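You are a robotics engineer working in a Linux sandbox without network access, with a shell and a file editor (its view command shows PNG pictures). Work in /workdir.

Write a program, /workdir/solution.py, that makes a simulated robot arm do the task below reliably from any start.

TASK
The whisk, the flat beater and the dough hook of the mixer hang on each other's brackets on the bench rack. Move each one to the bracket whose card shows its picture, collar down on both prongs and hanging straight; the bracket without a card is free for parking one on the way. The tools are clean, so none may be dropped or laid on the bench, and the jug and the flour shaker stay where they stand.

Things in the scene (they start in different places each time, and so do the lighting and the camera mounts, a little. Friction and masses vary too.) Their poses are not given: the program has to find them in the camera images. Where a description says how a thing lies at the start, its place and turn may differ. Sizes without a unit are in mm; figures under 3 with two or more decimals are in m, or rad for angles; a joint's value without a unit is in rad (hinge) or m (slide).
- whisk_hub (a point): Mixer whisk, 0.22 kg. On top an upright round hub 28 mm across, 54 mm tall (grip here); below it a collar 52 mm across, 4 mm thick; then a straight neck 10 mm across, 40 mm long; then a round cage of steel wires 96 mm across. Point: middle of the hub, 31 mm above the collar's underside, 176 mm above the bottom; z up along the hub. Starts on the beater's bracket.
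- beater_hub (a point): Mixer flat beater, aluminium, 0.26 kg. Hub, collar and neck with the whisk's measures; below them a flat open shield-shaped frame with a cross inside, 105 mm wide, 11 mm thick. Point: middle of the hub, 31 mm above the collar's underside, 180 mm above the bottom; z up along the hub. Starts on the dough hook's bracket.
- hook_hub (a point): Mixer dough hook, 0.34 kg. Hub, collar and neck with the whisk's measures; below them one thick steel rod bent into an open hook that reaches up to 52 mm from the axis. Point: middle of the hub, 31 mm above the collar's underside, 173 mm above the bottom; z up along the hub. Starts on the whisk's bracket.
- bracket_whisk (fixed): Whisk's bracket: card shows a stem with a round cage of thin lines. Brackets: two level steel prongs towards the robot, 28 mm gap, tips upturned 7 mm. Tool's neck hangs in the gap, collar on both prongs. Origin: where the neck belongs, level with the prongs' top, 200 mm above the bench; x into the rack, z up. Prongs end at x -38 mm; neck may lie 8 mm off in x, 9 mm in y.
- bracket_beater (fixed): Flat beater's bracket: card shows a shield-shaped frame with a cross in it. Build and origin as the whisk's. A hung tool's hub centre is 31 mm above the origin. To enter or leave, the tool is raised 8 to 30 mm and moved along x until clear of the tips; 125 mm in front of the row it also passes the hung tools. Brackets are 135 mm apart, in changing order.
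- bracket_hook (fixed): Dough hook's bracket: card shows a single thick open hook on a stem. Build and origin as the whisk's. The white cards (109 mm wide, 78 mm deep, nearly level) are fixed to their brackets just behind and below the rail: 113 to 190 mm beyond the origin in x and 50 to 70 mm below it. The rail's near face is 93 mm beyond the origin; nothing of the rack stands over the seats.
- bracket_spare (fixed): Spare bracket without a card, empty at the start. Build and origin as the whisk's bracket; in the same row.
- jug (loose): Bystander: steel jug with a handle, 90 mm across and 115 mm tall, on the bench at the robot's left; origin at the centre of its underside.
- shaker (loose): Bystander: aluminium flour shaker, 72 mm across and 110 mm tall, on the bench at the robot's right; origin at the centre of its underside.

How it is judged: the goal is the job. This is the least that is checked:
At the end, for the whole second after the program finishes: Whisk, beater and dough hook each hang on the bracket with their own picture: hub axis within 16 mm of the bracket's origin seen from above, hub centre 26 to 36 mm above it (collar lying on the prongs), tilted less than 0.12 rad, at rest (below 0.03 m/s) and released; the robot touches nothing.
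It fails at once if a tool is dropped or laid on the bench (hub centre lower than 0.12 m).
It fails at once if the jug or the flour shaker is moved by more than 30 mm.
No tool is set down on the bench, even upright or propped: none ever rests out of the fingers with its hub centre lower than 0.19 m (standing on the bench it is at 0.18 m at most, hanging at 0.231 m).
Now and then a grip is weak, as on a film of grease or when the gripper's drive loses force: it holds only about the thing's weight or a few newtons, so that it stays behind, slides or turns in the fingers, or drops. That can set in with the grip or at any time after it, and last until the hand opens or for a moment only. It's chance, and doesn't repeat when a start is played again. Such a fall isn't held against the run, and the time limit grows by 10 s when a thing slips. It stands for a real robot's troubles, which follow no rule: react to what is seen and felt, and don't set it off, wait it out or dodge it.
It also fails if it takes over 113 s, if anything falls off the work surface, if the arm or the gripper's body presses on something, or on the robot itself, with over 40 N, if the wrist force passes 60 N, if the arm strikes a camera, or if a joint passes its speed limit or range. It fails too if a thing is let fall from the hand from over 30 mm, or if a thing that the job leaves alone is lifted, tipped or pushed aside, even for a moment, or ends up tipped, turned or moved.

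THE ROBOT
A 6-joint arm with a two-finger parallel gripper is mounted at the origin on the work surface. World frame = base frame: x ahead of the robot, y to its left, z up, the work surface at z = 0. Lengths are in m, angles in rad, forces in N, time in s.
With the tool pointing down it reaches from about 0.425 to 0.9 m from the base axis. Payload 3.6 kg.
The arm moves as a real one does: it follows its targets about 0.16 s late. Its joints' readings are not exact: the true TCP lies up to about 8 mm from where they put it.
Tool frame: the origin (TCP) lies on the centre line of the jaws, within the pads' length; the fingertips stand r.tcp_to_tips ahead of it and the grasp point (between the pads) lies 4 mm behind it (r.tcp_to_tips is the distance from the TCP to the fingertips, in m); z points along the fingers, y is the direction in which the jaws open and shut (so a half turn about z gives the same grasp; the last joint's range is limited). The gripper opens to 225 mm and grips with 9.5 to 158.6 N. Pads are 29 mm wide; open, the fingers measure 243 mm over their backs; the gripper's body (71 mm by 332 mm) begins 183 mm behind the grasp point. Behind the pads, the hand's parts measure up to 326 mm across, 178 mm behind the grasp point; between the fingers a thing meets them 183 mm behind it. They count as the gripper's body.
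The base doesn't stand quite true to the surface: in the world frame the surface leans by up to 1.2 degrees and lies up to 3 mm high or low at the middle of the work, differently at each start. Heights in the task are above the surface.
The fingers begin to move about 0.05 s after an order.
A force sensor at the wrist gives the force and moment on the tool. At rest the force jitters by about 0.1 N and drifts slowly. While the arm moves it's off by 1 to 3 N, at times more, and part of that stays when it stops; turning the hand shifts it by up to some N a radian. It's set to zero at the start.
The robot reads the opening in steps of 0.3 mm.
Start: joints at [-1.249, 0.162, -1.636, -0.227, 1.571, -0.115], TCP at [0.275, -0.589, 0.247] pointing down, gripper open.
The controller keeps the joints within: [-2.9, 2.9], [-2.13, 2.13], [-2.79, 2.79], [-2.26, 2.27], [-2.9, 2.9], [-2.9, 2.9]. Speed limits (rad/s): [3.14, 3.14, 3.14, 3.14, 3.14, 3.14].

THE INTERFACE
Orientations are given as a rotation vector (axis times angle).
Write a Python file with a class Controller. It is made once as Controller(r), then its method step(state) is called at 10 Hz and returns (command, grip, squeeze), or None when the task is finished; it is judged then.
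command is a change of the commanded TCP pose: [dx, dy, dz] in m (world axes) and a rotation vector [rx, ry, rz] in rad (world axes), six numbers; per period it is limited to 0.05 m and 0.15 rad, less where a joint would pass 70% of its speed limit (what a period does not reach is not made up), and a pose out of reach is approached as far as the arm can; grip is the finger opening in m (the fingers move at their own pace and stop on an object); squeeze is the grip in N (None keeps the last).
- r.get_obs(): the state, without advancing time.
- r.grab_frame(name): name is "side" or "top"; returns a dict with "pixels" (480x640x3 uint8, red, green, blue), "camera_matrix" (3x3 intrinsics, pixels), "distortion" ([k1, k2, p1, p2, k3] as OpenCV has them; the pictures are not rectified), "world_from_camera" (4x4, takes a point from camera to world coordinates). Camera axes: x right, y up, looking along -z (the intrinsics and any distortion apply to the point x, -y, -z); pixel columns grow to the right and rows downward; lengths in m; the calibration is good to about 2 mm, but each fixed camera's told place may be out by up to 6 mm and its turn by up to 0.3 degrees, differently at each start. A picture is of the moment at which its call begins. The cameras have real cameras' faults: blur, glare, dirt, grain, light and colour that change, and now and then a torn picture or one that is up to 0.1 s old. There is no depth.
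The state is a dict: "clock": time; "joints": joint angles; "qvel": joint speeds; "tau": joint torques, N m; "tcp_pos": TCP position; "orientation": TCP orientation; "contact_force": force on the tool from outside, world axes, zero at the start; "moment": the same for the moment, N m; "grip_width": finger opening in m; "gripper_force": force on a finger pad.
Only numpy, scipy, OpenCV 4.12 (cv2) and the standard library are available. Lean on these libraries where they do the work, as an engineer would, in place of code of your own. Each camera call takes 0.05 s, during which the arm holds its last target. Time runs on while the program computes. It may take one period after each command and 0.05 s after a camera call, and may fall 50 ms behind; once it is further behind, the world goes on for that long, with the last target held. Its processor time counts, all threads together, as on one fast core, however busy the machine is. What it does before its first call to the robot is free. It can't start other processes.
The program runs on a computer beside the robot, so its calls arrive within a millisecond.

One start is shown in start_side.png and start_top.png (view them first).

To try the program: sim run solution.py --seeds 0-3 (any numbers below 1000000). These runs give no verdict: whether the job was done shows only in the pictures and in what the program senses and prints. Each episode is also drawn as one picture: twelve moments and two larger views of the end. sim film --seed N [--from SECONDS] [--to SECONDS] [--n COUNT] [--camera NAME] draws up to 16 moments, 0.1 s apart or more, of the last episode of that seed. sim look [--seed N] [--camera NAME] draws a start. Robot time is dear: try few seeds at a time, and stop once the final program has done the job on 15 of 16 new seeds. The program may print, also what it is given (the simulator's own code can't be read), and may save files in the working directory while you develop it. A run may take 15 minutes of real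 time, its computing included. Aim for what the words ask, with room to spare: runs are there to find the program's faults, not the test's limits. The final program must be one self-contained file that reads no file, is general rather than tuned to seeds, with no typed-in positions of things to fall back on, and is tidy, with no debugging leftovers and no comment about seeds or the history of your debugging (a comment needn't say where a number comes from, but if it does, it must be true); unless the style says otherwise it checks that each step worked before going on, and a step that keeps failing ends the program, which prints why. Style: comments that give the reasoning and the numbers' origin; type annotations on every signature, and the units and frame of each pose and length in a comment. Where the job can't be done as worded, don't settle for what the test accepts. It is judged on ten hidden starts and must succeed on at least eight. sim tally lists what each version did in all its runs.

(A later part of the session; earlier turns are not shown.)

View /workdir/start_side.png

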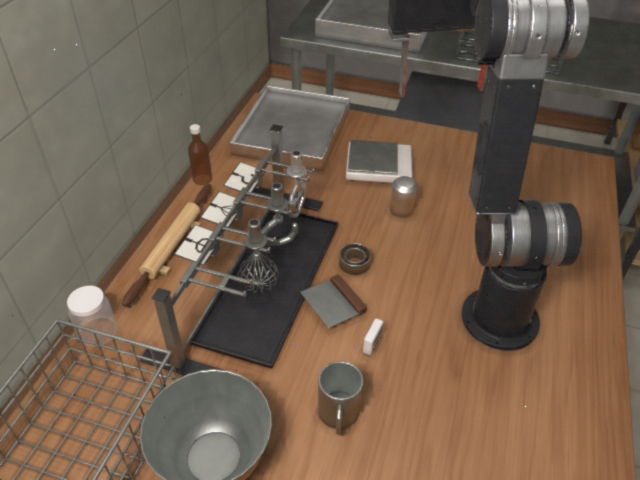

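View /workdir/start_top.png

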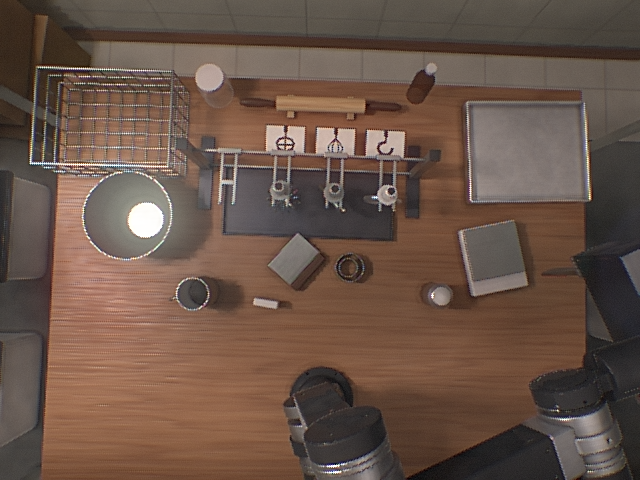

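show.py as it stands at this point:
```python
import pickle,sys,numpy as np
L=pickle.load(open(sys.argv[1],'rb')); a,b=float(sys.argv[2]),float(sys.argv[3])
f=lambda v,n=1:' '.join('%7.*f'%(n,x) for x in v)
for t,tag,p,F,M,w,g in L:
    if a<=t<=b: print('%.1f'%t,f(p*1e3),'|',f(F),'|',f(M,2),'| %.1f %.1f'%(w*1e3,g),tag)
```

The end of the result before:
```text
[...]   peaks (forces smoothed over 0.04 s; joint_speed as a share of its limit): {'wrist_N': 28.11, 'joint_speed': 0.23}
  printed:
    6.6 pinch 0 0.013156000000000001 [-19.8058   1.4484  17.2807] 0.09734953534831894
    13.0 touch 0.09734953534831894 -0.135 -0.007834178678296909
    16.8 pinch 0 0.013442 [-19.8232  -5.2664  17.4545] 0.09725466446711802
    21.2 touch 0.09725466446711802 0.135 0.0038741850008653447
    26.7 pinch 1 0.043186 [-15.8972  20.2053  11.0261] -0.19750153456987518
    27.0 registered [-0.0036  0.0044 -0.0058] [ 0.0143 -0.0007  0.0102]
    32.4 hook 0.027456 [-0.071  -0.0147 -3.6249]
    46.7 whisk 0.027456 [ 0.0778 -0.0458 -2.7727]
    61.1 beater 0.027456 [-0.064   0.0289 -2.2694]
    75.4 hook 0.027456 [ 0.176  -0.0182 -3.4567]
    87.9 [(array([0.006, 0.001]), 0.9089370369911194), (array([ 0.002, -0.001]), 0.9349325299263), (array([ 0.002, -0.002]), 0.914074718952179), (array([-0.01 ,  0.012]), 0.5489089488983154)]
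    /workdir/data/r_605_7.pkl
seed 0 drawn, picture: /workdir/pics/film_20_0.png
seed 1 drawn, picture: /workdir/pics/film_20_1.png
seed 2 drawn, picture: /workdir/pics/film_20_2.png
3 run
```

```bash
cd /workdir; python3 show.py data/r_517_21.pkl 25 47
```

View /workdir/pics/film_20_1.png

```text
25.1     2.3  -203.9    79.6 |     0.4     0.5     3.3 |   -0.06    0.06    0.01 | 88.1 0.0 register/reach/travel/move 
25.2     3.0  -204.4    74.2 |     0.9     0.6     2.3 |   -0.02    0.04    0.02 | 88.1 0.0 register/reach/travel/move 
25.3     1.8  -203.8    62.7 |     0.4     0.6     0.3 |   -0.01    0.08    0.01 | 88.1 0.0 register/reach/travel/move 
25.4     1.4  -203.6    50.9 |     0.4     0.9    -0.1 |   -0.01    0.07    0.03 | 88.1 0.0 register/reach/travel/move 
25.5     1.4  -203.6    39.4 |     0.2     0.5     0.2 |   -0.03    0.05    0.01 | 88.1 0.0 register/reach/travel/move 
25.6     1.4  -203.6    27.9 |     0.5     0.5     0.0 |   -0.03    0.05    0.00 | 88.1 0.0 register/reach/travel/move 
25.7     1.4  -203.6    16.4 |     0.4     0.5     0.2 |    0.00    0.04    0.01 | 88.1 0.0 register/reach/travel/move 
25.8     1.4  -203.6     5.1 |     0.2     0.6    -0.8 |   -0.01    0.06    0.02 | 88.1 0.0 register/reach/travel/move 
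25.9     1.1  -203.4    -4.2 |     0.5     0.8    -0.6 |   -0.02    0.05    0.02 | 88.1 0.0 register/reach/travel/move 
26.0     0.7  -203.1   -10.2 |     0.5     0.5    -0.8 |   -0.02    0.04    0.02 | 88.1 0.0 register/reach/travel/move 
26.1     0.4  -203.0   -12.4 |     0.9     0.4    -0.2 |   -0.01    0.05    0.02 | 88.1 0.0 register/pinch/mean_force 
26.2     0.4  -203.0   -12.9 |     0.4     0.4     0.2 |   -0.03    0.05    0.01 | 88.1 0.0 register/pinch/set_fingers/wait 
26.3     0.3  -202.9   -13.1 |     0.7     0.9     0.2 |    0.00    0.03    0.01 | 84.9 0.0 register/pinch/set_fingers/wait 
26.4     0.2  -202.9   -13.2 |     0.7     0.9     0.1 |    0.01    0.04    0.00 | 73.5 0.0 register/pinch/set_fingers 
26.5     0.2  -202.8   -13.3 |     0.6     0.7     0.3 |    0.01    0.03   -0.00 | 60.1 0.0 register/pinch/set_fingers 
26.6     0.1  -202.8   -13.4 |     0.5     0.7     0.1 |   -0.01    0.04    0.00 | 46.6 0.0 register/pinch/set_fingers 
26.7     0.2  -202.5   -13.5 |    -5.9    10.3     8.3 |    2.83    2.58    0.00 | 42.0 10.3 register/pinch/set_fingers 
26.8     0.2  -202.5   -13.5 |    -6.3    10.2    10.2 |    3.18    2.71   -0.01 | 42.0 10.0 register/pinch/wait 
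26.9     0.2  -202.6   -13.5 |     2.4     1.9     0.7 |    0.18   -0.20    0.01 | 44.9 0.0 register/pinch/wait 
27.0     0.2  -202.6   -13.5 |     0.0     0.1     0.5 |   -0.07    0.08    0.02 | 56.6 0.0 register/pinch/wait 
27.1     0.2  -202.6   -13.5 |     0.4     0.5     0.5 |   -0.04    0.06    0.03 | 69.8 0.0 pick/reach/move 
27.2     0.2  -202.6   -13.5 |     0.6     0.6     0.2 |   -0.03    0.02    0.01 | 83.2 0.0 pick/reach/move 
27.3    -0.6  -202.1   -13.9 |     0.1     0.4    -1.0 |   -0.04    0.06   -0.00 | 87.5 0.0 pick/reach/move 
27.4    -2.2  -201.1   -10.2 |    -0.1     0.8    -3.1 |    0.01    0.05    0.01 | 87.8 0.0 pick/reach/move 
27.5    -1.2  -201.7     2.1 |     0.1     0.6    -0.3 |   -0.03   -0.00    0.01 | 88.1 0.0 pick/reach/move 
27.6    -0.8  -202.0    15.1 |     0.9     0.4     0.3 |   -0.03    0.03    0.01 | 88.1 0.0 pick/reach/move 
27.7    -0.6  -202.1    28.1 |     0.3     0.2    -0.1 |   -0.04    0.01    0.01 | 88.1 0.0 pick/reach/move 
27.8    -0.5  -202.2    41.2 |     0.1     0.3     0.1 |   -0.03    0.01    0.01 | 88.1 0.0 pick/reach/move 
27.9    -0.4  -202.3    54.1 |     0.4     0.8     1.1 |   -0.02    0.04    0.01 | 88.1 0.0 pick/reach/move 
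28.0    -0.2  -202.3    64.7 |     0.5     0.6     1.6 |   -0.02    0.02    0.02 | 88.1 0.0 pick/reach/move 
28.1    -0.1  -202.4    72.3 |     0.3     0.8     1.6 |   -0.05    0.03    0.02 | 88.1 0.0 pick/reach/move 
28.2     0.1  -202.5    75.9 |     0.5     0.8     0.9 |   -0.03    0.03    0.03 | 88.1 0.0 pick/reach/travel/move 
28.3    -0.2  -202.3    77.2 |     0.5     0.1    -1.3 |   -0.06   -0.01    0.02 | 88.1 0.0 pick/reach/travel/move 
28.4     1.1  -197.9    81.0 |     1.0    -4.2     1.8 |   -0.56   -0.03    0.00 | 88.1 0.0 pick/reach/travel/move 
28.5     2.7  -180.4    82.7 |     0.6    -3.0     0.8 |   -0.46    0.01   -0.01 | 88.1 0.0 pick/reach/travel/move 
28.6     3.3  -152.0    82.5 |     0.5    -1.6     0.5 |   -0.16    0.05    0.02 | 88.1 0.0 pick/reach/travel/move 
28.7     4.1  -120.3    82.6 |     0.7     2.4     0.6 |    0.26    0.09    0.02 | 88.1 0.0 pick/reach/travel/move 
28.8     4.4   -94.3    82.7 |     0.6     4.0     0.9 |    0.38    0.11    0.02 | 88.1 0.0 pick/reach/travel/move 
28.9     4.3   -78.0    82.5 |     0.7     4.1     1.4 |    0.42    0.10    0.02 | 88.1 0.0 pick/reach/travel/move 
29.0     3.5   -71.4    81.1 |     0.5     1.7     0.4 |    0.15    0.08    0.03 | 88.1 0.0 pick/reach/travel 
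29.1     2.9   -69.4    79.9 |     0.5     0.9    -0.0 |    0.01    0.08    0.03 | 88.1 0.0 pick/reach/travel 
29.2     2.5   -68.7    79.2 |     0.6     0.9     0.1 |    0.00    0.06    0.02 | 88.1 0.0 pick/reach/travel/move 
29.3     2.0   -68.3    78.5 |     0.7     0.5     1.5 |   -0.03   -0.03    0.02 | 88.1 0.0 pick/reach/travel/move 
29.4    -0.2   -67.3    74.7 |    -0.2     0.8    -0.2 |   -0.01    0.16    0.01 | 88.1 0.0 pick/reach/travel/move 
29.5     0.5   -67.4    70.2 |     0.7     0.6     1.6 |   -0.04    0.01    0.02 | 88.1 0.0 pick/reach/travel/move 
29.6     1.4   -67.7    62.6 |     1.3     0.6     1.4 |   -0.03    0.04    0.01 | 88.1 0.0 pick/reach/travel/move 
29.7     1.3   -67.6    51.6 |     1.0     0.8     0.1 |   -0.02    0.07    0.01 | 88.1 0.0 pick/reach/travel/move 
29.8     1.3   -67.6    40.1 |     0.1     0.7     0.3 |   -0.03    0.06    0.01 | 88.1 0.0 pick/reach/travel/move 
29.9     1.3   -67.6    28.8 |     0.8     0.8     0.1 |   -0.02    0.05    0.02 | 88.1 0.0 pick/reach/travel/move 
30.0     1.3   -67.6    19.6 |     0.8     0.8    -0.8 |   -0.02    0.06    0.02 | 88.1 0.0 pick/reach/travel/move 
30.1     1.5   -67.7    13.5 |     0.6     0.6    -0.6 |   -0.03    0.04    0.01 | 88.1 0.0 pick/reach/travel/move 
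30.2     1.7   -67.8    11.0 |     0.2     0.7    -0.2 |   -0.03    0.05    0.03 | 88.1 0.0 pick/mean_force 
30.3     1.9   -67.9    10.2 |     0.3     0.7     0.2 |   -0.02    0.05    0.02 | 88.1 0.0 pick/mean_force 
30.4     2.0   -67.9     9.9 |     0.4     0.8     0.3 |   -0.03    0.04    0.02 | 88.1 0.0 pick/mean_force 
30.5     2.0   -67.9     9.7 |     0.5     0.8     0.2 |   -0.02    0.05    0.02 | 88.1 0.0 pick/set_fingers/wait close
30.6     2.0   -67.9     9.6 |     0.5     1.1     0.4 |   -0.00    0.04    0.01 | 84.9 0.0 pick/set_fingers/wait close
30.7     2.0   -67.9     9.6 |     0.6     1.0     0.3 |    0.00    0.05   -0.00 | 73.5 0.0 pick/set_fingers close
30.8     2.0   -67.9     9.5 |     0.7     1.0     0.3 |    0.01    0.05    0.01 | 60.1 0.0 pick/set_fingers close
30.9     2.0   -67.9     9.5 |     0.6     1.2     0.4 |    0.00    0.04    0.01 | 46.6 0.0 pick/set_fingers close
31.0     2.0   -67.9     9.5 |     0.6     1.2     0.3 |   -0.01    0.05    0.01 | 33.2 0.0 pick/set_fingers close
31.1     2.1   -67.9     9.6 |     0.4     0.5     2.5 |   -0.05    0.06    0.01 | 27.5 20.0 pick/set_fingers close
31.2     2.0   -67.9     9.6 |     0.5     0.4     2.2 |   -0.07    0.03    0.02 | 27.5 20.0 pick/move lift
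31.3     2.0   -67.9     9.5 |     0.4     0.5     2.4 |   -0.08    0.02    0.01 | 27.5 20.0 pick/move lift
31.4     2.1   -67.9     9.6 |     0.5     0.4     2.4 |   -0.07    0.03    0.00 | 27.5 20.0 pick/move lift
31.5     1.3   -67.6     9.5 |     1.4     0.5     2.4 |   -0.03   -0.34    0.02 | 27.5 19.9 pick/move lift
31.6    -0.3   -67.0    10.8 |     0.3     1.1    -3.5 |    0.04    0.09    0.00 | 27.5 20.0 pick/move lift
31.7     0.4   -67.3    16.7 |     0.7     0.2    -2.1 |   -0.05    0.03    0.02 | 27.5 20.0 pick/move lift
31.8     1.4   -67.6    23.2 |     0.6     0.7    -0.9 |   -0.04    0.03    0.02 | 27.5 20.0 pick/move lift
31.9     1.8   -67.8    28.0 |    -0.0     0.4    -0.9 |   -0.03    0.07    0.01 | 27.5 20.0 pick/move lift
32.0     1.9   -67.8    30.8 |     0.3     0.9    -1.1 |   -0.02    0.07    0.03 | 27.5 20.0 pick/move lift
32.1     2.0   -67.9    32.0 |     0.4     0.6    -1.5 |   -0.02    0.06    0.02 | 27.5 20.0 pick/mean_force lift
32.2     1.9   -67.8    32.2 |     0.2     0.5    -1.7 |   -0.02    0.07    0.01 | 27.5 20.0 pick/mean_force lift
32.3     2.0   -67.8    32.3 |     0.2     0.7    -1.8 |   -0.02    0.06    0.01 | 27.5 20.0 pick/mean_force lift
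32.4     2.0   -67.9    32.4 |     0.1     0.6    -1.5 |   -0.03    0.06    0.01 | 27.5 20.0 carry/move out
32.5     2.0   -67.9    32.6 |     0.3     0.8    -2.2 |   -0.02    0.04    0.01 | 27.5 20.0 carry/move out
32.6     1.9   -67.8    34.1 |     0.6     0.4    -2.7 |   -0.03    0.04    0.02 | 27.5 20.0 carry/move out
32.7     1.2   -67.6    36.9 |     1.6     0.2     0.1 |   -0.05   -0.10    0.02 | 27.5 20.0 carry/move out
32.8    -4.3   -67.0    36.1 |     0.2     1.1    -1.2 |    0.02    0.06    0.01 | 27.5 20.0 carry/move out
32.9   -11.2   -67.0    34.6 |     0.3     0.6    -1.3 |   -0.00    0.09    0.02 | 27.5 20.0 carry/move out
33.0   -17.7   -67.3    33.8 |     0.3     0.8    -1.6 |   -0.02    0.07    0.02 | 27.5 20.0 carry/move out
33.1   -24.0   -67.6    33.3 |     0.0     0.4    -1.6 |   -0.03    0.08    0.01 | 27.5 20.0 carry/move out
33.2   -30.1   -67.8    33.0 |     0.2     0.9    -1.3 |   -0.03    0.06    0.01 | 27.5 20.0 carry/move out
33.3   -36.2   -67.9    32.8 |     0.8     0.5    -1.1 |   -0.03    0.07    0.02 | 27.5 20.0 carry/move out
33.4   -42.1   -67.9    32.7 |     0.2     0.7    -1.6 |   -0.01    0.06    0.01 | 27.5 20.0 carry/move out
33.5   -48.0   -67.9    32.6 |     0.5     0.7    -1.7 |   -0.02    0.06    0.03 | 27.5 20.0 carry/move out
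33.6   -53.8   -67.9    32.6 |     0.0     1.2    -1.9 |   -0.02    0.07    0.02 | 27.5 20.0 carry/move out
33.7   -59.7   -68.1    32.6 |     0.7     1.5    -1.5 |    0.04    0.07    0.01 | 27.5 20.0 carry/move out
33.8   -66.0   -69.4    32.6 |     0.6     1.5    -2.1 |    0.09    0.03    0.01 | 27.5 20.0 carry/move out
33.9   -72.9   -72.9    32.6 |     0.9     1.8    -1.6 |    0.11    0.02    0.01 | 27.5 20.0 carry/move out
34.0   -80.7   -78.8    32.6 |     0.6     0.7    -1.8 |    0.04    0.05   -0.00 | 27.5 20.0 carry/move out
34.1   -88.9   -86.3    32.6 |     0.4     0.7    -1.5 |    0.01    0.07    0.00 | 27.5 20.0 carry/move out
34.2   -97.3   -94.3    32.6 |     0.1     0.6    -1.9 |   -0.03    0.05    0.02 | 27.5 20.0 carry/move out
34.3  -105.4  -102.3    32.6 |    -0.3     1.1    -1.2 |    0.06    0.09    0.02 | 27.5 20.0 carry/move out
34.4  -112.7  -111.8    32.6 |    -0.6     1.3    -1.4 |    0.11    0.20    0.01 | 27.5 20.0 carry/move out
34.5  -118.1  -123.7    32.6 |     0.5     0.6    -1.9 |   -0.04    0.03    0.01 | 27.5 20.0 carry/move out
34.6  -123.2  -135.1    30.3 |    -1.5     0.9    -2.4 |   -0.03    0.34   -0.00 | 27.5 20.0 carry/move out
34.7  -122.2  -147.4    29.0 |    -0.8    -0.1    -2.6 |   -0.13    0.20   -0.00 | 27.5 20.0 carry/move out
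34.8  -115.9  -159.1    30.6 |    -0.5    -1.0    -1.3 |   -0.15    0.05    0.01 | 27.5 20.0 carry/move out
34.9  -109.1  -168.2    31.4 |     0.3    -0.3    -1.9 |   -0.06    0.04    0.01 | 27.5 20.0 carry/move out
35.0  -102.3  -176.3    31.8 |     0.2     0.1    -1.3 |   -0.02    0.03    0.01 | 27.5 20.0 carry/move out
35.1   -95.7  -184.0    32.1 |     0.6     0.5    -2.0 |   -0.02    0.04    0.02 | 27.5 20.0 carry/move out
35.2   -89.3  -191.5    32.3 |     0.6    -0.7    -1.6 |   -0.10   -0.04    0.02 | 27.5 20.0 carry/move out
35.3   -84.3  -197.4    32.3 |     1.0    -0.5    -1.9 |   -0.13   -0.07    0.02 | 27.5 20.0 carry/move out
35.4   -81.3  -201.0    32.4 |     1.0    -0.1    -1.9 |   -0.13   -0.05    0.02 | 27.5 20.0 carry/move out
35.5   -80.2  -202.3    32.4 |     0.6     0.4    -1.5 |   -0.05    0.01    0.01 | 27.5 20.0 carry/mean_force out
35.6   -80.0  -202.6    32.5 |     0.3     0.4    -1.5 |   -0.04    0.05    0.01 | 27.5 20.0 carry/mean_force out
35.7   -79.9  -202.6    32.6 |     0.1     0.7    -1.7 |   -0.02    0.04    0.02 | 27.5 20.0 carry/mean_force out
35.8   -79.9  -202.7    32.6 |     0.2     0.7    -1.6 |   -0.02    0.06    0.01 | 27.5 20.0 carry/move in
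35.9   -79.8  -202.7    32.6 |    -0.1     0.8    -1.5 |    0.00    0.08    0.02 | 27.5 20.0 carry/move in
36.0   -79.3  -203.1    32.6 |    -0.1     0.8    -1.2 |    0.01    0.08    0.00 | 27.5 20.0 carry/move in
36.1   -78.2  -203.9    32.5 |     0.1     0.8    -1.7 |    0.00    0.07    0.01 | 27.5 20.0 carry/move in
36.2   -76.0  -204.4    32.5 |    -0.0     0.7    -1.9 |   -0.05    0.08    0.01 | 27.5 20.0 carry/move in
36.3   -73.0  -204.1    32.5 |     0.1     0.8    -1.4 |   -0.01    0.07    0.00 | 27.5 20.0 carry/move in
36.4   -69.8  -203.6    32.5 |     0.3     0.4    -1.5 |    0.01    0.06    0.01 | 27.5 20.0 carry/move in
36.5   -66.6  -203.2    32.5 |     0.2     0.4    -1.3 |    0.00    0.06    0.01 | 27.5 20.0 carry/move in
36.6   -63.5  -202.9    32.5 |     0.2     0.9    -1.9 |   -0.00    0.06    0.01 | 27.5 20.0 carry/move in
36.7   -60.5  -202.8    32.5 |     0.1     0.4    -1.5 |   -0.00    0.05    0.01 | 27.5 20.0 carry/move in
36.8   -57.5  -202.7    32.5 |     0.2     0.6    -1.6 |   -0.01    0.06    0.01 | 27.5 20.0 carry/move in
36.9   -54.5  -202.7    32.5 |     0.1     0.5    -1.9 |   -0.01    0.05    0.01 | 27.5 20.0 carry/move in
37.0   -51.6  -202.7    32.5 |     0.2     0.8    -1.2 |   -0.02    0.04    0.02 | 27.5 20.0 carry/move in
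37.1   -48.6  -202.7    32.5 |    -0.1     0.5    -1.6 |   -0.02    0.04    0.02 | 27.5 20.0 carry/move in
37.2   -45.7  -202.7    32.5 |     0.1     0.8    -1.5 |   -0.02    0.04    0.01 | 27.5 20.0 carry/move in
37.3   -42.7  -202.7    32.5 |    -0.1     0.9    -1.5 |   -0.01    0.06   -0.00 | 27.5 20.0 carry/move in
37.4   -39.8  -202.7    32.5 |     0.1     0.9    -1.4 |   -0.02    0.05    0.02 | 27.5 20.0 carry/move in
37.5   -36.8  -202.7    32.5 |     0.5     0.7    -1.3 |   -0.03    0.06    0.02 | 27.5 20.0 carry/move in
37.6   -33.8  -202.7    32.5 |     0.1     1.0    -1.5 |   -0.03    0.06    0.00 | 27.5 20.0 carry/move in
37.7   -30.3  -202.7    32.5 |     0.1     0.7    -1.7 |   -0.02    0.08    0.01 | 27.5 20.0 carry/move in
37.8   -26.3  -202.7    32.5 |     0.4     0.5    -1.9 |   -0.02    0.08    0.02 | 27.5 20.0 carry/move in
37.9   -21.6  -202.7    32.5 |     0.3     0.5    -1.6 |   -0.02    0.07    0.02 | 27.5 20.0 carry/move in
38.0   -16.8  -202.7    32.5 |     0.0     0.8    -1.4 |   -0.02    0.07    0.02 | 27.5 20.0 carry/move in
38.1   -11.9  -202.7    32.5 |     0.1     0.9    -2.0 |   -0.01    0.06    0.01 | 27.5 20.0 carry/move in
38.2    -7.1  -202.7    32.5 |     0.3     0.8    -1.7 |   -0.01   -0.00    0.02 | 27.5 20.0 carry/move in
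38.3    -3.3  -202.7    32.5 |     1.2     0.6    -1.8 |   -0.01   -0.02    0.01 | 27.5 20.0 carry/move in
38.4    -0.9  -202.7    32.5 |     1.0     0.4    -1.3 |   -0.01   -0.03    0.01 | 27.5 20.0 carry/move in
38.5    -0.1  -202.7    32.5 |     0.5     0.6    -1.5 |   -0.00    0.03    0.00 | 27.5 20.0 carry/mean_force down
38.6     0.1  -202.7    32.5 |     0.4     0.7    -1.6 |   -0.02    0.06    0.01 | 27.7 10.0 carry/mean_force down
38.7     0.1  -202.7    32.6 |     0.2     0.6    -1.6 |   -0.01    0.05    0.02 | 27.7 10.0 carry/move down
38.8     0.1  -202.7    32.5 |     0.4     0.5    -1.2 |   -0.02    0.06    0.01 | 27.7 10.0 carry/move down
38.9     0.4  -202.9    32.6 |     0.2     0.5    -1.8 |   -0.00    0.05    0.02 | 27.7 10.0 carry/move down
39.0     1.2  -203.4    32.9 |     0.4     0.7    -1.8 |   -0.01    0.08    0.02 | 27.7 10.0 carry/move down
39.1     2.3  -204.1    33.3 |     0.1     0.7    -1.8 |    0.01    0.08    0.01 | 27.7 10.0 carry/move down
39.2     2.8  -204.4    32.7 |     0.4     0.8    -0.7 |   -0.02    0.01    0.01 | 27.7 10.0 carry/move down
39.3     1.7  -203.9    29.8 |    -0.0     0.8    -1.5 |   -0.03    0.09    0.01 | 27.7 10.0 carry/move down
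39.4     0.9  -203.5    27.4 |     0.1     0.9    -1.8 |   -0.01    0.06    0.02 | 27.7 10.0 carry/move down
39.5     0.5  -203.3    25.4 |     0.2     0.9    -1.7 |   -0.02    0.04    0.02 | 27.7 10.0 carry/move down
39.6     0.3  -203.1    23.6 |     0.1     0.4    -1.4 |   -0.01    0.05    0.01 | 27.7 10.0 carry/move down
39.7     0.2  -203.0    22.0 |     0.3     0.5    -1.6 |   -0.02    0.06    0.02 | 27.7 10.0 carry/move down
39.8     0.1  -203.0    20.5 |     0.2     0.8    -1.2 |   -0.01    0.06    0.01 | 27.7 10.0 carry/move down
39.9     0.0  -203.0    19.0 |     0.1     0.6    -1.4 |   -0.01    0.04    0.01 | 27.7 10.0 carry/move down
40.0     0.0  -202.9    17.6 |     0.3     0.4    -1.6 |   -0.01    0.04    0.01 | 27.7 10.0 carry/move down
40.1     0.0  -202.9    16.1 |     0.3     0.5    -1.7 |   -0.01    0.06    0.03 | 27.7 10.0 carry/move down
40.2    -0.0  -202.9    14.7 |     0.4     1.0    -1.3 |   -0.02    0.04    0.02 | 27.7 10.0 carry/move down
40.3    -0.0  -202.9    13.3 |     0.3     0.8    -1.3 |   -0.01    0.05    0.01 | 27.7 10.0 carry/move down
40.4    -0.0  -202.9    11.8 |     0.2     0.3    -1.5 |   -0.01    0.05    0.01 | 27.7 10.0 carry/move down
40.5    -0.0  -202.9    10.4 |     0.4     0.4    -1.4 |   -0.02    0.05    0.01 | 27.7 10.0 carry/move down
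40.6     0.4  -203.2     9.5 |    -0.4     1.2     6.1 |    0.40    0.39    0.03 | 27.7 10.0 carry/move down
40.7     1.3  -203.7     9.4 |    -1.9     2.0    14.9 |    0.67    0.97    0.02 | 27.7 10.1 carry/move down
40.8     1.9  -204.1     9.4 |    -2.7     3.3    20.3 |    0.94    1.30    0.01 | 27.7 10.1 carry/move down
40.9     2.3  -204.4     9.3 |    -3.0     3.1    22.1 |    0.96    1.31    0.00 | 27.7 10.0 carry/move down
41.0     2.4  -204.4     9.2 |    -2.7     3.9    22.6 |    1.14    1.20   -0.01 | 27.7 10.0 carry/set_fingers/wait open
41.1     1.8  -204.1     8.1 |    -0.8    -1.7    10.6 |   -0.77    0.19    0.02 | 30.6 8.5 carry/set_fingers/wait open
41.2     1.8  -204.2     8.0 |     0.7    -2.5     9.2 |   -0.65   -0.03    0.01 | 42.3 3.9 carry/set_fingers open
41.3     1.6  -204.0     7.8 |     0.2    -2.1     2.7 |   -0.64   -0.05    0.01 | 55.5 0.8 carry/set_fingers open
41.4     1.4  -203.8     7.1 |     1.1    -1.5     5.8 |   -0.70   -0.24    0.02 | 59.5 2.4 carry/set_fingers open
41.5     1.3  -203.9     7.0 |     1.1    -2.8     7.2 |   -1.01   -0.29    0.00 | 59.8 2.9 pick/reach/move 
41.6     1.4  -203.9     7.0 |     1.1    -2.3     6.8 |   -0.97   -0.29    0.03 | 60.1 2.9 pick/reach/move 
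41.7     0.5  -203.3     6.7 |     3.3    -1.9     6.7 |   -0.80   -0.99   -0.04 | 60.1 2.9 pick/reach/move 
41.8    -2.5  -201.3     8.7 |    -0.6     0.8    -4.3 |    0.00    0.11    0.01 | 60.1 0.0 pick/reach/move 
41.9    -2.1  -201.6    20.7 |    -0.0     0.1     0.2 |   -0.03   -0.02    0.02 | 60.1 0.0 pick/reach/move 
42.0    -1.6  -201.9    35.0 |     0.2     0.5     0.6 |   -0.03   -0.01   -0.01 | 60.1 0.0 pick/reach/move 
42.1    -1.3  -202.1    49.2 |     0.2     0.3     1.7 |   -0.04    0.01    0.01 | 60.1 0.0 pick/reach/move 
42.2    -1.1  -202.2    60.8 |     0.3     0.1     1.5 |   -0.05   -0.02    0.00 | 60.1 0.0 pick/reach/move 
42.3    -0.9  -202.3    69.4 |     0.7     0.8     2.2 |   -0.03    0.03    0.02 | 60.1 0.0 pick/reach/move 
42.4    -0.5  -202.6    74.2 |     0.6     0.5     1.3 |   -0.04    0.03    0.02 | 60.1 0.0 pick/reach/travel/move 
42.5    -0.3  -201.8    76.2 |    -0.3    -1.5    -1.0 |   -0.27    0.12    0.01 | 60.1 0.0 pick/reach/travel/move 
42.6     1.9  -195.4    80.1 |     0.8    -2.8     1.5 |   -0.51   -0.11    0.01 | 60.1 0.0 pick/reach/travel/move 
42.7     3.9  -178.3    82.6 |    -0.3    -2.8     1.4 |   -0.46    0.04    0.01 | 60.1 0.0 pick/reach/travel/move 
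42.8     4.7  -150.1    82.5 |     0.4    -0.7     0.8 |   -0.17    0.07    0.01 | 60.1 0.0 pick/reach/travel/move 
42.9     5.9  -117.6    82.6 |    -0.1     0.1    -0.0 |   -0.06    0.07    0.01 | 60.1 0.0 pick/reach/travel/move 
43.0     6.9   -84.0    82.7 |     0.4    -0.0    -0.0 |   -0.01    0.09    0.01 | 60.1 0.0 pick/reach/travel/move 
43.1     7.8   -50.1    82.7 |    -0.0    -0.2     0.2 |   -0.03    0.07    0.02 | 60.1 0.0 pick/reach/travel/move 
43.2     8.7   -16.2    82.7 |    -0.2     0.3     0.8 |   -0.04    0.08    0.02 | 60.1 0.0 pick/reach/travel/move 
43.3     9.4    16.8    82.6 |     0.3     2.9    -0.2 |    0.28    0.10    0.02 | 60.1 0.0 pick/reach/travel/move 
43.4     9.7    43.2    82.6 |     0.4     4.0     1.3 |    0.39    0.08    0.02 | 60.1 0.0 pick/reach/travel/move 
43.5     9.3    59.5    82.6 |    -0.4     4.7     0.4 |    0.43    0.15    0.02 | 60.1 0.0 pick/reach/travel/move 
43.6     9.0    65.4    82.5 |     0.3     1.9     1.9 |    0.11    0.00    0.01 | 60.1 0.0 pick/reach/travel 
43.7     8.3    66.8    81.5 |     0.3     0.7     0.3 |    0.01    0.09    0.02 | 60.1 0.0 pick/reach/travel 
43.8     7.7    67.0    80.8 |     0.2     0.5     0.5 |   -0.02    0.08   -0.00 | 60.1 0.0 pick/reach/travel 
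43.9     7.5    67.0    80.4 |     0.5     0.4     0.4 |   -0.04    0.08    0.02 | 60.1 0.0 pick/reach/travel 
44.0     7.3    67.0    80.2 |     0.3     0.6     0.6 |   -0.03    0.06   -0.01 | 60.1 0.0 pick/reach/travel 
44.1     7.2    67.0    80.1 |     0.4     0.3     0.5 |   -0.04    0.07    0.02 | 60.1 0.0 pick/reach/travel 
44.2     7.2    67.0    79.7 |     0.7     0.4     1.0 |   -0.03    0.02    0.01 | 60.1 0.0 pick/reach/travel/move 
44.3     6.9    67.0    78.9 |     0.9     0.7     2.0 |   -0.02   -0.05    0.02 | 60.1 0.0 pick/reach/travel/move 
44.4     4.7    67.3    74.5 |    -0.4     0.8     0.5 |   -0.02    0.15    0.00 | 60.1 0.0 pick/reach/travel/move 
44.5     5.4    67.5    68.6 |     0.5     0.6     1.9 |   -0.02    0.04    0.02 | 60.1 0.0 pick/reach/travel/move 
44.6     6.1    67.4    59.4 |     0.8     0.5     1.5 |   -0.02    0.04    0.03 | 60.1 0.0 pick/reach/travel/move 
44.7     6.1    67.4    48.3 |     0.1     0.8    -0.1 |   -0.03    0.03    0.00 | 60.1 0.0 pick/reach/travel/move 
44.8     6.0    67.5    36.8 |     0.3     0.5     0.2 |   -0.03    0.05    0.00 | 60.1 0.0 pick/reach/travel/move 
44.9     5.9    67.5    25.5 |     0.8    -0.2    -0.6 |   -0.04    0.04    0.01 | 60.1 0.0 pick/reach/travel/move 
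45.0     5.8    67.5    16.5 |     0.4     0.4    -1.4 |   -0.03    0.04    0.01 | 60.1 0.0 pick/reach/travel/move 
45.1     6.2    67.4    11.4 |     0.3     0.5    -0.9 |   -0.03    0.05    0.00 | 60.1 0.0 pick/reach/travel/move 
45.2     6.6    67.4     9.7 |     0.3     0.5     0.5 |   -0.04    0.05    0.02 | 60.1 0.0 pick/mean_force 
45.3     6.9    67.4     9.6 |     0.4     0.6     0.7 |   -0.02    0.05    0.03 | 60.1 0.0 pick/mean_force 
45.4     7.0    67.4     9.6 |     0.4     0.7     0.6 |   -0.03    0.06    0.00 | 60.1 0.0 pick/mean_force 
45.5     7.1    67.4     9.6 |     0.3     0.7     0.5 |   -0.04    0.06    0.02 | 60.1 0.0 pick/set_fingers/wait close
45.6     7.1    67.3     9.6 |     0.4     0.7     0.7 |   -0.03    0.06    0.01 | 57.2 0.0 pick/set_fingers/wait close
45.7     7.1    67.4     9.5 |     0.3     0.9     0.5 |   -0.01    0.06   -0.00 | 45.5 0.0 pick/set_fingers close
45.8     7.1    67.4     9.5 |     0.2     0.9     0.5 |   -0.01    0.06    0.00 | 32.0 0.0 pick/set_fingers close
45.9     7.1    67.4     9.5 |     0.5     0.2     0.7 |   -0.11    0.03    0.01 | 27.5 20.0 pick/set_fingers close
46.0     7.1    67.3     9.5 |     0.3     0.1     0.7 |   -0.11    0.06    0.01 | 27.5 20.0 pick/move lift
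46.1     7.1    67.4     9.5 |     0.2     0.2     0.8 |   -0.10    0.06    0.01 | 27.5 20.0 pick/move lift
46.2     7.1    67.3     9.5 |     0.2     0.1     0.9 |   -0.11    0.07    0.01 | 27.5 20.0 pick/move lift
46.3     6.3    67.4     9.5 |     1.1     0.5     1.8 |    0.05   -0.28    0.00 | 27.5 20.0 pick/move lift
46.4     4.5    67.6    10.9 |     0.2     0.9    -4.4 |    0.02    0.10    0.02 | 27.5 20.0 pick/move lift
46.5     5.4    67.5    16.7 |     0.2     1.0    -2.0 |   -0.02    0.01    0.01 | 27.5 20.0 pick/move lift
46.6     6.4    67.4    23.2 |    -0.1     0.6    -1.1 |   -0.01    0.03    0.01 | 27.5 20.0 pick/move lift
46.7     6.8    67.4    28.0 |    -0.0     0.8    -1.3 |   -0.04    0.06    0.00 | 27.5 20.0 pick/move lift
46.8     7.0    67.4    30.9 |     0.3     0.4    -1.5 |   -0.03    0.07    0.01 | 27.5 20.0 pick/move lift
46.9     7.0    67.4    32.0 |     0.3     0.7    -1.8 |   -0.02    0.06    0.02 | 27.5 20.0 pick/mean_force lift
47.0     7.0    67.4    32.2 |     0.3     0.7    -1.9 |   -0.02    0.06    0.01 | 27.5 20.0 pick/mean_force lift
```

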